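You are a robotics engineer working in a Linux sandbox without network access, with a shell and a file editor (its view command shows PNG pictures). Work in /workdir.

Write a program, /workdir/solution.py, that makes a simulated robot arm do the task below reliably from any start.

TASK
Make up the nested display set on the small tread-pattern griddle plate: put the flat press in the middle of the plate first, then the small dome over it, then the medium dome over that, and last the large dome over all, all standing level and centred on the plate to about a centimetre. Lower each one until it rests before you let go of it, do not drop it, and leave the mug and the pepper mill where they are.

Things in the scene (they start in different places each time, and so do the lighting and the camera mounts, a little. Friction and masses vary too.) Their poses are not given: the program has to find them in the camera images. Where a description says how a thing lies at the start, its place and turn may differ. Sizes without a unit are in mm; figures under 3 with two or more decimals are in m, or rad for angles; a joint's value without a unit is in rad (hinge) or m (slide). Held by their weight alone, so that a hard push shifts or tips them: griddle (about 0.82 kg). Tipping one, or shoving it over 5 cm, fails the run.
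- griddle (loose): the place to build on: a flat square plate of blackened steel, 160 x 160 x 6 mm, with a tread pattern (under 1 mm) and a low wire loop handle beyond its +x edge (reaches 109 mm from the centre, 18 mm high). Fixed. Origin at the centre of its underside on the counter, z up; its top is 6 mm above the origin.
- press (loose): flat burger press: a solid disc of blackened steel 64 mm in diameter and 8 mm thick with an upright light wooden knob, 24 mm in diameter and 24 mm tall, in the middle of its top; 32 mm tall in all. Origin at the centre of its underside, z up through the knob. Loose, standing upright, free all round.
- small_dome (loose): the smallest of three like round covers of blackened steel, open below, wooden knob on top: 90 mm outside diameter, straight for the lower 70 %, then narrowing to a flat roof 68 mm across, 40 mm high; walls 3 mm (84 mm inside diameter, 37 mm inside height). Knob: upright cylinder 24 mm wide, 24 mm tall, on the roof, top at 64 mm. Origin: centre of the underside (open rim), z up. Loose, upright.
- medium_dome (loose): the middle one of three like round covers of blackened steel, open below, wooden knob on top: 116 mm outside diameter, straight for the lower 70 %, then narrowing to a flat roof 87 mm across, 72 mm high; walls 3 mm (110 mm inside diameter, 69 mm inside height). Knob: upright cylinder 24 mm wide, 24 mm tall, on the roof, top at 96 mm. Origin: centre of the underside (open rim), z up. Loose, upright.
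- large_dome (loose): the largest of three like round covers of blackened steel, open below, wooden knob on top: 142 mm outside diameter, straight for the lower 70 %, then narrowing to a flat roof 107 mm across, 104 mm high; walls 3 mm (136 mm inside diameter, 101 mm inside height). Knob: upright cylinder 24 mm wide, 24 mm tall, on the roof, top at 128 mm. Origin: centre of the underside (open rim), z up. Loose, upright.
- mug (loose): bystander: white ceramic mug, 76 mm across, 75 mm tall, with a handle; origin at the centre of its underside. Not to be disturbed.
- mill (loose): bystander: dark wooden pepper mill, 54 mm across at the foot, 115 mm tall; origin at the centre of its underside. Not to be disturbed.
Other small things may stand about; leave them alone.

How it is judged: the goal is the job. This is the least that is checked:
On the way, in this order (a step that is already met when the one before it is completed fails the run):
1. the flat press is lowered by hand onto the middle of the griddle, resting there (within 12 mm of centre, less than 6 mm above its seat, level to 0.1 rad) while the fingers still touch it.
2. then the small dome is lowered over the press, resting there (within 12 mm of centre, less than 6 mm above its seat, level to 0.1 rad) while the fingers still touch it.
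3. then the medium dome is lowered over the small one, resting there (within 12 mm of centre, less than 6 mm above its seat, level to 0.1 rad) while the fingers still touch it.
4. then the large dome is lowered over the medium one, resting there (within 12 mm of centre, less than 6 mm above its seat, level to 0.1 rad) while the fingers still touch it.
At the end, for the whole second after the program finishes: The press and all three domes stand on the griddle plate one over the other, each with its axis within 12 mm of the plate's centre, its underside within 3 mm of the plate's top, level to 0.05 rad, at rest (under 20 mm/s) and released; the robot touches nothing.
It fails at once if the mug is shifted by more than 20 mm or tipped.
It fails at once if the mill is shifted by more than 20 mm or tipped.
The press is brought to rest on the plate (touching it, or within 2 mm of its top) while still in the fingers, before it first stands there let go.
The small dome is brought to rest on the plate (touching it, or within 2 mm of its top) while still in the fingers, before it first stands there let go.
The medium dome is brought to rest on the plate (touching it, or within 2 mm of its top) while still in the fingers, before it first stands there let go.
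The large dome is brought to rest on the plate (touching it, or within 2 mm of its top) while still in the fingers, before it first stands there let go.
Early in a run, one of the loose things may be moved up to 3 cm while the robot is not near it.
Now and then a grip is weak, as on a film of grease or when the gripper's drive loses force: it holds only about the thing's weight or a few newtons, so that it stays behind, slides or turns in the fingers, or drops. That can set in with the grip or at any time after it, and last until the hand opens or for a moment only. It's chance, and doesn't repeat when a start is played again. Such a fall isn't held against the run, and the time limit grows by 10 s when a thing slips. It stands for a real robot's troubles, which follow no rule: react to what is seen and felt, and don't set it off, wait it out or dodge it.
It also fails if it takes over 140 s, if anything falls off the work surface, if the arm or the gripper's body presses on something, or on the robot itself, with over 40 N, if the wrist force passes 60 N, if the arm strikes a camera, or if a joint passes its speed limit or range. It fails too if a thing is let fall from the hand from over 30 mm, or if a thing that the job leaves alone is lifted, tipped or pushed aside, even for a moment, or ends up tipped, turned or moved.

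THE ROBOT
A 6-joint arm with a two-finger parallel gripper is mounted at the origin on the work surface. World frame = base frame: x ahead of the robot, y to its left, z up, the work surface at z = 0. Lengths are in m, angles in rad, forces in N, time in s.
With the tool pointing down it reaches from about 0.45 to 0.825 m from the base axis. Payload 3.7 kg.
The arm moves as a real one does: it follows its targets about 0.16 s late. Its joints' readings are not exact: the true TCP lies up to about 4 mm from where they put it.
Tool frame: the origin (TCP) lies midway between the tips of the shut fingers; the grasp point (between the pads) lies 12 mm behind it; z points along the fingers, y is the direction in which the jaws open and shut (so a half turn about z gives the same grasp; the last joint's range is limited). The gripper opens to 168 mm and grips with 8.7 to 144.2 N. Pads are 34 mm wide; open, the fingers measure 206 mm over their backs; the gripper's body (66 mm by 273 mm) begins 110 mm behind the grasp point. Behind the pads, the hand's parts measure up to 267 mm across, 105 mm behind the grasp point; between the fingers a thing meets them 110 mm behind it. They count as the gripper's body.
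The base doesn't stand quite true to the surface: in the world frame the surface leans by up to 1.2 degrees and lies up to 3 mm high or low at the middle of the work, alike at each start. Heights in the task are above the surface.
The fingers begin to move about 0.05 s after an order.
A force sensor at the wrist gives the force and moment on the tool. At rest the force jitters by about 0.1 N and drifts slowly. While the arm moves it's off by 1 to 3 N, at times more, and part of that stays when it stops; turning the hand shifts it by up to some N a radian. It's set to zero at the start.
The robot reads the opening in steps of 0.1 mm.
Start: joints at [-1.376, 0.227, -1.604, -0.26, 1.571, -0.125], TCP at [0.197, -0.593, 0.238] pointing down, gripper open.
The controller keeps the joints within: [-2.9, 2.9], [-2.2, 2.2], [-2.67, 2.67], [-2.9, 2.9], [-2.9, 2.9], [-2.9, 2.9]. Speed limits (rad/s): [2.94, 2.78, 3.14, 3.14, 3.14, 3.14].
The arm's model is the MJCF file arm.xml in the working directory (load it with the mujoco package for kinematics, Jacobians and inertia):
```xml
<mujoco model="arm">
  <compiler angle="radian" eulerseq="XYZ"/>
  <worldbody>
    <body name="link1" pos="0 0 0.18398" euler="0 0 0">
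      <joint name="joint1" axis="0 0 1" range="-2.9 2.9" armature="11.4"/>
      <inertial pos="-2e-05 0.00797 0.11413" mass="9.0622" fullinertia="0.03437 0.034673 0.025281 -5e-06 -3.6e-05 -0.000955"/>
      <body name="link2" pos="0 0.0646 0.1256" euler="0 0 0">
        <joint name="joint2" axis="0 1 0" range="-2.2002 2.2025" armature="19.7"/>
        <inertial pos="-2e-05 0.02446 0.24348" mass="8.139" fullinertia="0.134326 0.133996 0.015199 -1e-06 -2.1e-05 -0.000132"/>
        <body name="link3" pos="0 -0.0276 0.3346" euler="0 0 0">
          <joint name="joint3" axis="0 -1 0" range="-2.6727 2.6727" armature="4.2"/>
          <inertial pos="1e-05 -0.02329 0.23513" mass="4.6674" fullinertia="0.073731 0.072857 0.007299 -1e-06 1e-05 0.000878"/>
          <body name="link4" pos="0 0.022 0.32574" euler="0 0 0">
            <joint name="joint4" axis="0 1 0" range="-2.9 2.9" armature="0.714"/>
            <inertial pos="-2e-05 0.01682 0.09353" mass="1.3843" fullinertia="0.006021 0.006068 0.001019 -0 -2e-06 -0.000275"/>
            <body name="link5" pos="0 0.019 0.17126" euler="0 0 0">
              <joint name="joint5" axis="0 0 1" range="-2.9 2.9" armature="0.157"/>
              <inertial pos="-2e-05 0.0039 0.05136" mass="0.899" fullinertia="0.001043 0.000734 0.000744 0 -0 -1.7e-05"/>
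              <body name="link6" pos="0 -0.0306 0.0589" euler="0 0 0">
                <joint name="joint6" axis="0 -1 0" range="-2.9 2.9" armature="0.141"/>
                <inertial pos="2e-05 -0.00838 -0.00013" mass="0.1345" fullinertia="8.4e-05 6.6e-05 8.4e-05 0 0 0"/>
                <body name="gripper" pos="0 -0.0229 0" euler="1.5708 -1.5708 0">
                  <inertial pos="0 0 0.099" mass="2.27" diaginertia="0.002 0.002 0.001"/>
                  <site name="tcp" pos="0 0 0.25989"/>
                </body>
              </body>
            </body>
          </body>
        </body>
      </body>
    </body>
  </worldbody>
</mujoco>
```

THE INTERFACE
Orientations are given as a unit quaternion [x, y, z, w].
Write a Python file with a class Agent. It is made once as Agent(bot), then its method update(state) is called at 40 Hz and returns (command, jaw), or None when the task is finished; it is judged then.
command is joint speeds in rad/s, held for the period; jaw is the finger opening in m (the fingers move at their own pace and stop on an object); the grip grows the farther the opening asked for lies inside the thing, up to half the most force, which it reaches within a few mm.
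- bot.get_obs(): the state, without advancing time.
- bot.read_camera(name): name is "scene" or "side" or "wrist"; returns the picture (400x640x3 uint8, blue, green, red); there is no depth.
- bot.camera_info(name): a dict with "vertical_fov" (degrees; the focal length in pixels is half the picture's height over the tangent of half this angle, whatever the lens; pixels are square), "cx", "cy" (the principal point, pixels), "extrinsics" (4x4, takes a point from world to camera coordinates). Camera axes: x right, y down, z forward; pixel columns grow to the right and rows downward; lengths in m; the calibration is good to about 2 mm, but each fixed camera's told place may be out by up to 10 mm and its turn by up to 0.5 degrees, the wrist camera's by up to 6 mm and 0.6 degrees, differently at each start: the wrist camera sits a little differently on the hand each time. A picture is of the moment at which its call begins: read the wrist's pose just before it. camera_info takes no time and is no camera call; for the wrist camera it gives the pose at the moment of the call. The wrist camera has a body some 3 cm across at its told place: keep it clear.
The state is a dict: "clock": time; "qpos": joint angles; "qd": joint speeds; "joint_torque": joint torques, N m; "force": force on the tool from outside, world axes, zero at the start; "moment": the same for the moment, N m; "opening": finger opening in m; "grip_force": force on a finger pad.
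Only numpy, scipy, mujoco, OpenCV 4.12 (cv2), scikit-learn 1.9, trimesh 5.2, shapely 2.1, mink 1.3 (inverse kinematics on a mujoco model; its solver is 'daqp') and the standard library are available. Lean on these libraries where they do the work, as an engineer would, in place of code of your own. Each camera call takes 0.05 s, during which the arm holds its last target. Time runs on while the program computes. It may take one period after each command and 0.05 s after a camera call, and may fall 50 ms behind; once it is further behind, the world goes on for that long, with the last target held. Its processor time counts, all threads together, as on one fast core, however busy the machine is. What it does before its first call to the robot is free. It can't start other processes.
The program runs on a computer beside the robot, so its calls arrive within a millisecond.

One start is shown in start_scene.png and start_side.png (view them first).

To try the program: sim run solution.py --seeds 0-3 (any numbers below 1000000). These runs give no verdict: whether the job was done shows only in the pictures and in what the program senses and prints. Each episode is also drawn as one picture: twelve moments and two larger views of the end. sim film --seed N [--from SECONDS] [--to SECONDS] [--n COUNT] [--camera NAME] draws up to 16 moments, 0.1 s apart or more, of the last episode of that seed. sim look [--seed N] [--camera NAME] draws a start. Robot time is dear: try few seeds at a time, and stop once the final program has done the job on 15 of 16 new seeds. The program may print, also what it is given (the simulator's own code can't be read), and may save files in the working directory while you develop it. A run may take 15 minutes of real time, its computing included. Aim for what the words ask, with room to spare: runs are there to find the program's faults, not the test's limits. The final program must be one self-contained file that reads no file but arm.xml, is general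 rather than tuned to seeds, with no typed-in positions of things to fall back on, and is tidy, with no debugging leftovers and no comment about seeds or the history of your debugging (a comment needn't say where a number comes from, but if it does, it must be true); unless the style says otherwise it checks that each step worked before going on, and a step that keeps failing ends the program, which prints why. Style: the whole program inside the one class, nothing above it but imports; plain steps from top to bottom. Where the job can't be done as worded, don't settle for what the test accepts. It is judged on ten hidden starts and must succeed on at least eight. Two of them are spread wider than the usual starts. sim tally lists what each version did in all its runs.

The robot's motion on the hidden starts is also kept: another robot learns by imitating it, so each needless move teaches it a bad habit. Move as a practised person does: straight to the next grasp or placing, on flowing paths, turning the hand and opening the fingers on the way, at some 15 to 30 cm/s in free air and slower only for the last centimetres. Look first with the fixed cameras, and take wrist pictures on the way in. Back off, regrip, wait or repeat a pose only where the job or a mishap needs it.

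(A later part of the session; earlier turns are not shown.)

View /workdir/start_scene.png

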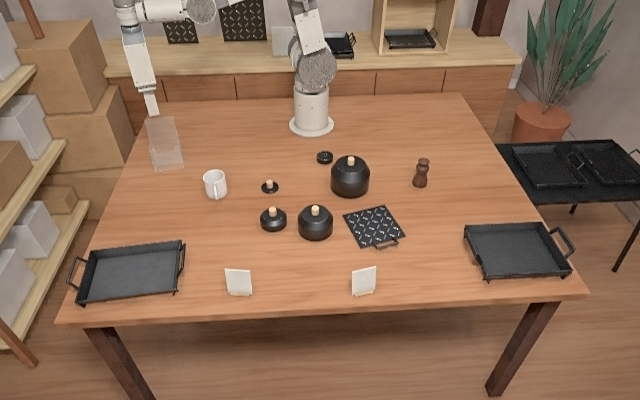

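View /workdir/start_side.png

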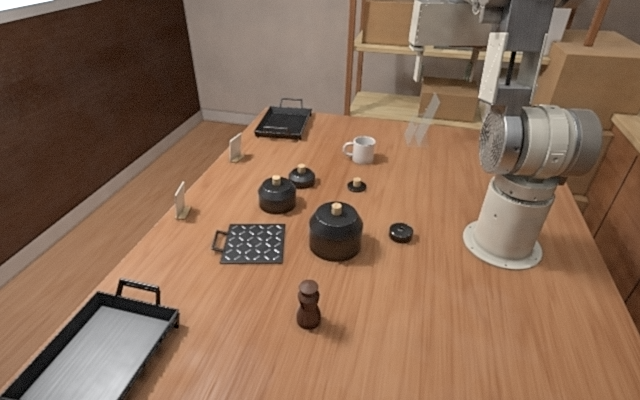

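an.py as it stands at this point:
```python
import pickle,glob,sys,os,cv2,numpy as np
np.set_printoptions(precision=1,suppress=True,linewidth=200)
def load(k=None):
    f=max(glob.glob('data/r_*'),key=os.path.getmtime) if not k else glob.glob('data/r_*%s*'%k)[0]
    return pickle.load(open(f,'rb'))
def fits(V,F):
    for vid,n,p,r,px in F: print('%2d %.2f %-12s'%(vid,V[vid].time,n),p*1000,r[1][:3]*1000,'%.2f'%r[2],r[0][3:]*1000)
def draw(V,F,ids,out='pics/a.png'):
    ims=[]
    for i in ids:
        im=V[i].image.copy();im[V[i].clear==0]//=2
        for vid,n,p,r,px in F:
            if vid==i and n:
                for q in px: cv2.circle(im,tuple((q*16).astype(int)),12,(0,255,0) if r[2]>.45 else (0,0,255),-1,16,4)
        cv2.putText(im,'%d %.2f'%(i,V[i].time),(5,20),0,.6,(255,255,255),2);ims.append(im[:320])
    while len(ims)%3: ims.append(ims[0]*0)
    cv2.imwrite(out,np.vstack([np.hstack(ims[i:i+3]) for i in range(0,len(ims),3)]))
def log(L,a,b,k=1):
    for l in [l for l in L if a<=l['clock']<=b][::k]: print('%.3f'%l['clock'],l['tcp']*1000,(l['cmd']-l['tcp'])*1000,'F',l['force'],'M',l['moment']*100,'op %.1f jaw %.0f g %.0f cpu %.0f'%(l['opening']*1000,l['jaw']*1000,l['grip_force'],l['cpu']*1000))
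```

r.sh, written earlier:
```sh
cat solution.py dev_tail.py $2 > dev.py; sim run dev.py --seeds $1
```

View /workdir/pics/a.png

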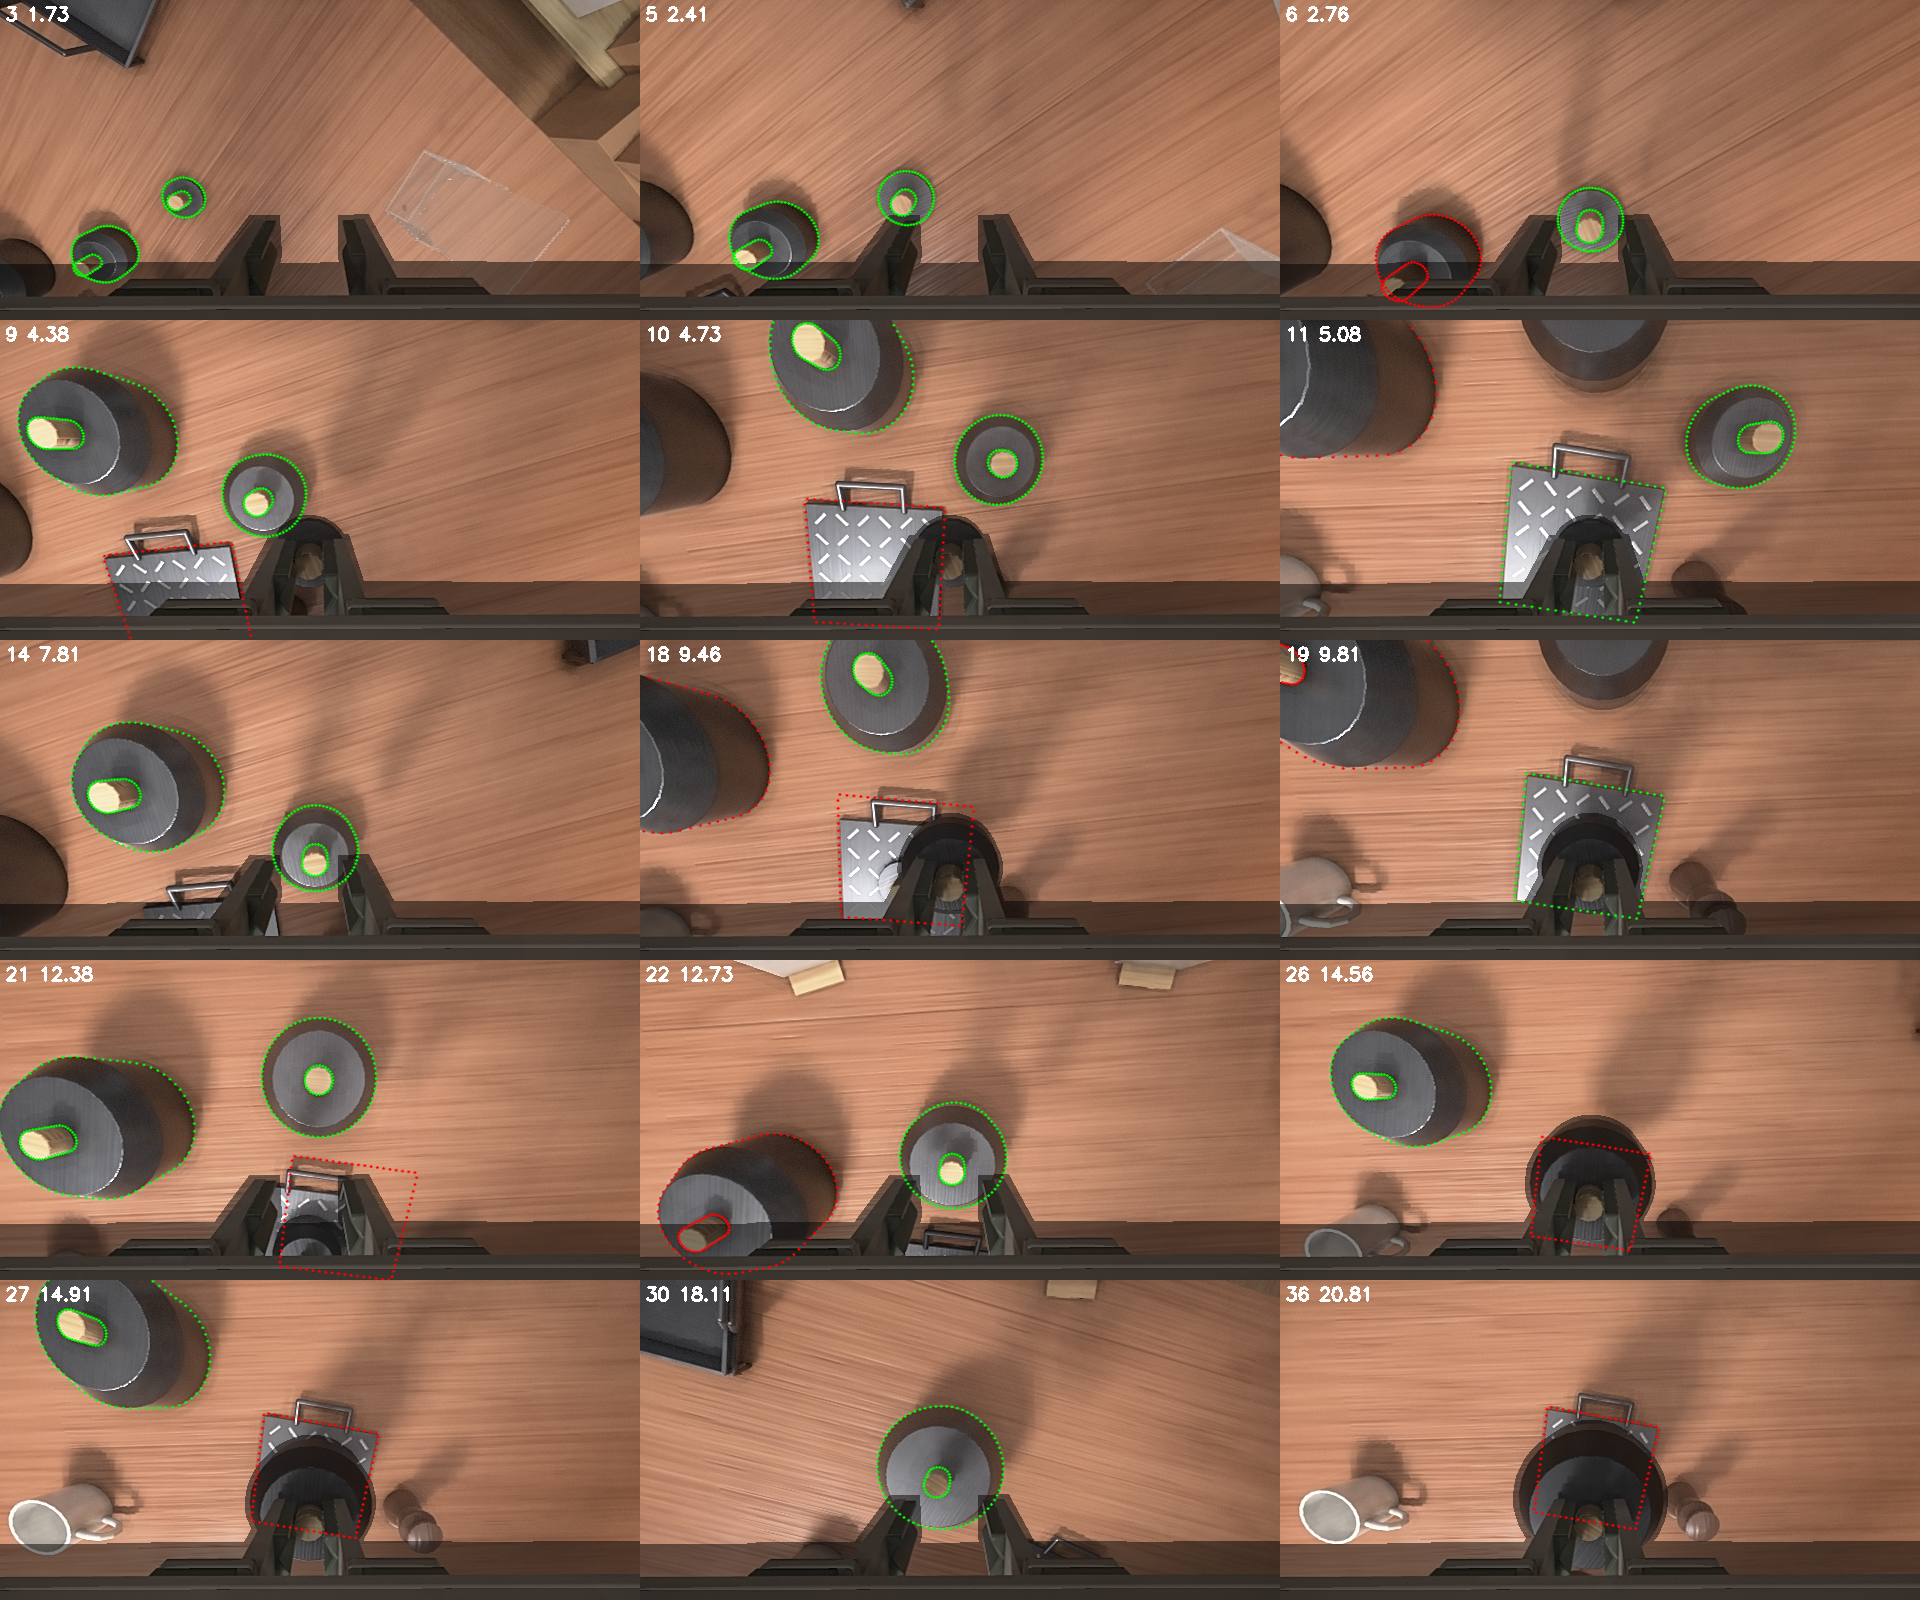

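```bash
cd /workdir; cat > t1.py <<'E'
_B=Agent
class Agent(_B):
    def job(s):
        s.jaw=s.state['opening']; s.ordered_arm.update(s.state['qpos']); s.wrist_view(); s.survey()
        p=s.things['small dome']; s.jaw=s.OPEN
        yield from s.travel(lambda:p.pos+.049*p.axis+[.006,0,0],p,.05)
        yield from s.wait(.3); s.wrist_view()
        for j in (.024,.023,.0225,.022,.0215,.021,.020,.018,.0215):
            s.jaw=j; yield from s.wait(.5); print(j,s.state['opening'],s.state['grip_force'])
        s.wrist_view()
        pos,rot=s.tool_pose(s.ordered_arm); f0=s.state['force']
        for i in range(70):
            yield s.steer(pos-[0,0,i*.0001],rot)
            if i%4==0: print(s.tool_pose()[0][2].round(4),(s.state['force']-f0).round(1),round(s.state['grip_force'],1))
            if s.state['force'][2]>48: break
        yield from s.withdraw(.04); s.wrist_view()
E
bash r.sh 1-1 t1.py; python -c "
from an import *
L,V,F=load();cv2.imwrite('pics/a.png',cv2.resize(np.hstack([v.image[150:310,240:390] for v in V[-3:]]),None,fx=4,fy=4,interpolation=2))"
```

View /workdir/pics/a.png

```text
seed 1: ran (12.34 s, 0.39 s of it while the program computed)
  peaks (forces smoothed over 0.04 s; joint_speed as a share of its limit): {'wrist_N': 20.47, 'joint_speed': 0.16}
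  printed:
    0.00-3.57 small dome arrived err [0.6 0.9 4.5] aim [ 0.5955 -0.1674  0.0445] n [0.0071 0.0115]
    0.024 0.024038 1.1508928053081036
    0.023 0.023443000000000002 21.135015785694122
    0.0225 0.023324 33.8757598400116
    0.022 0.023086000000000002 47.269814014434814
    0.0215 0.022967 61.126195192337036
    0.021 0.022729000000000003 72.12415337562561
    0.02 0.022729000000000003 72.12424278259277
    0.018 0.023562 14.54862266778946
    0.0215 0.023562 14.548594504594803
    0.0449 [ 0.1  0.1 -0.1] 14.5
    0.0449 [-0.4  0.2  0. ] 14.5
    0.0447 [-0.2  0.  -0.1] 14.5
    0.0443 [-0.1 -0.1 -0.1] 14.5
    0.0438 [-0.4 -0.6 -0.1] 14.5
    0.0434 [-0.5 -0.4  0. ] 14.5
    0.043 [-0.5 -0.5 -0.1] 14.5
    0.0426 [-0.3 -0.6  0.3] 14.5
    0.0422 [-0.4 -0.4 -0.1] 14.5
    0.0418 [-0.6 -0.8 -0.3] 14.5
    0.0414 [-0.6 -0.7 -0.3] 14.5
    0.041 [-0.5 -0.9  0.1] 14.5
    0.0406 [-0.2 -1.   0.1] 14.5
    0.0405 [-1.5 -0.   5.2] 15.1
    0.0405 [-1.5  0.7  7.6] 15.1
    0.0405 [-1.5  1.7 10.2] 15.2
    0.0405 [-1.   2.3 13.2] 15.3
    0.0405 [-1.2  2.9 16.4] 15.4
    data/r_3895835114.pkl
seed 1 drawn, picture: /workdir/pics/film_27_1.png
1 run
```

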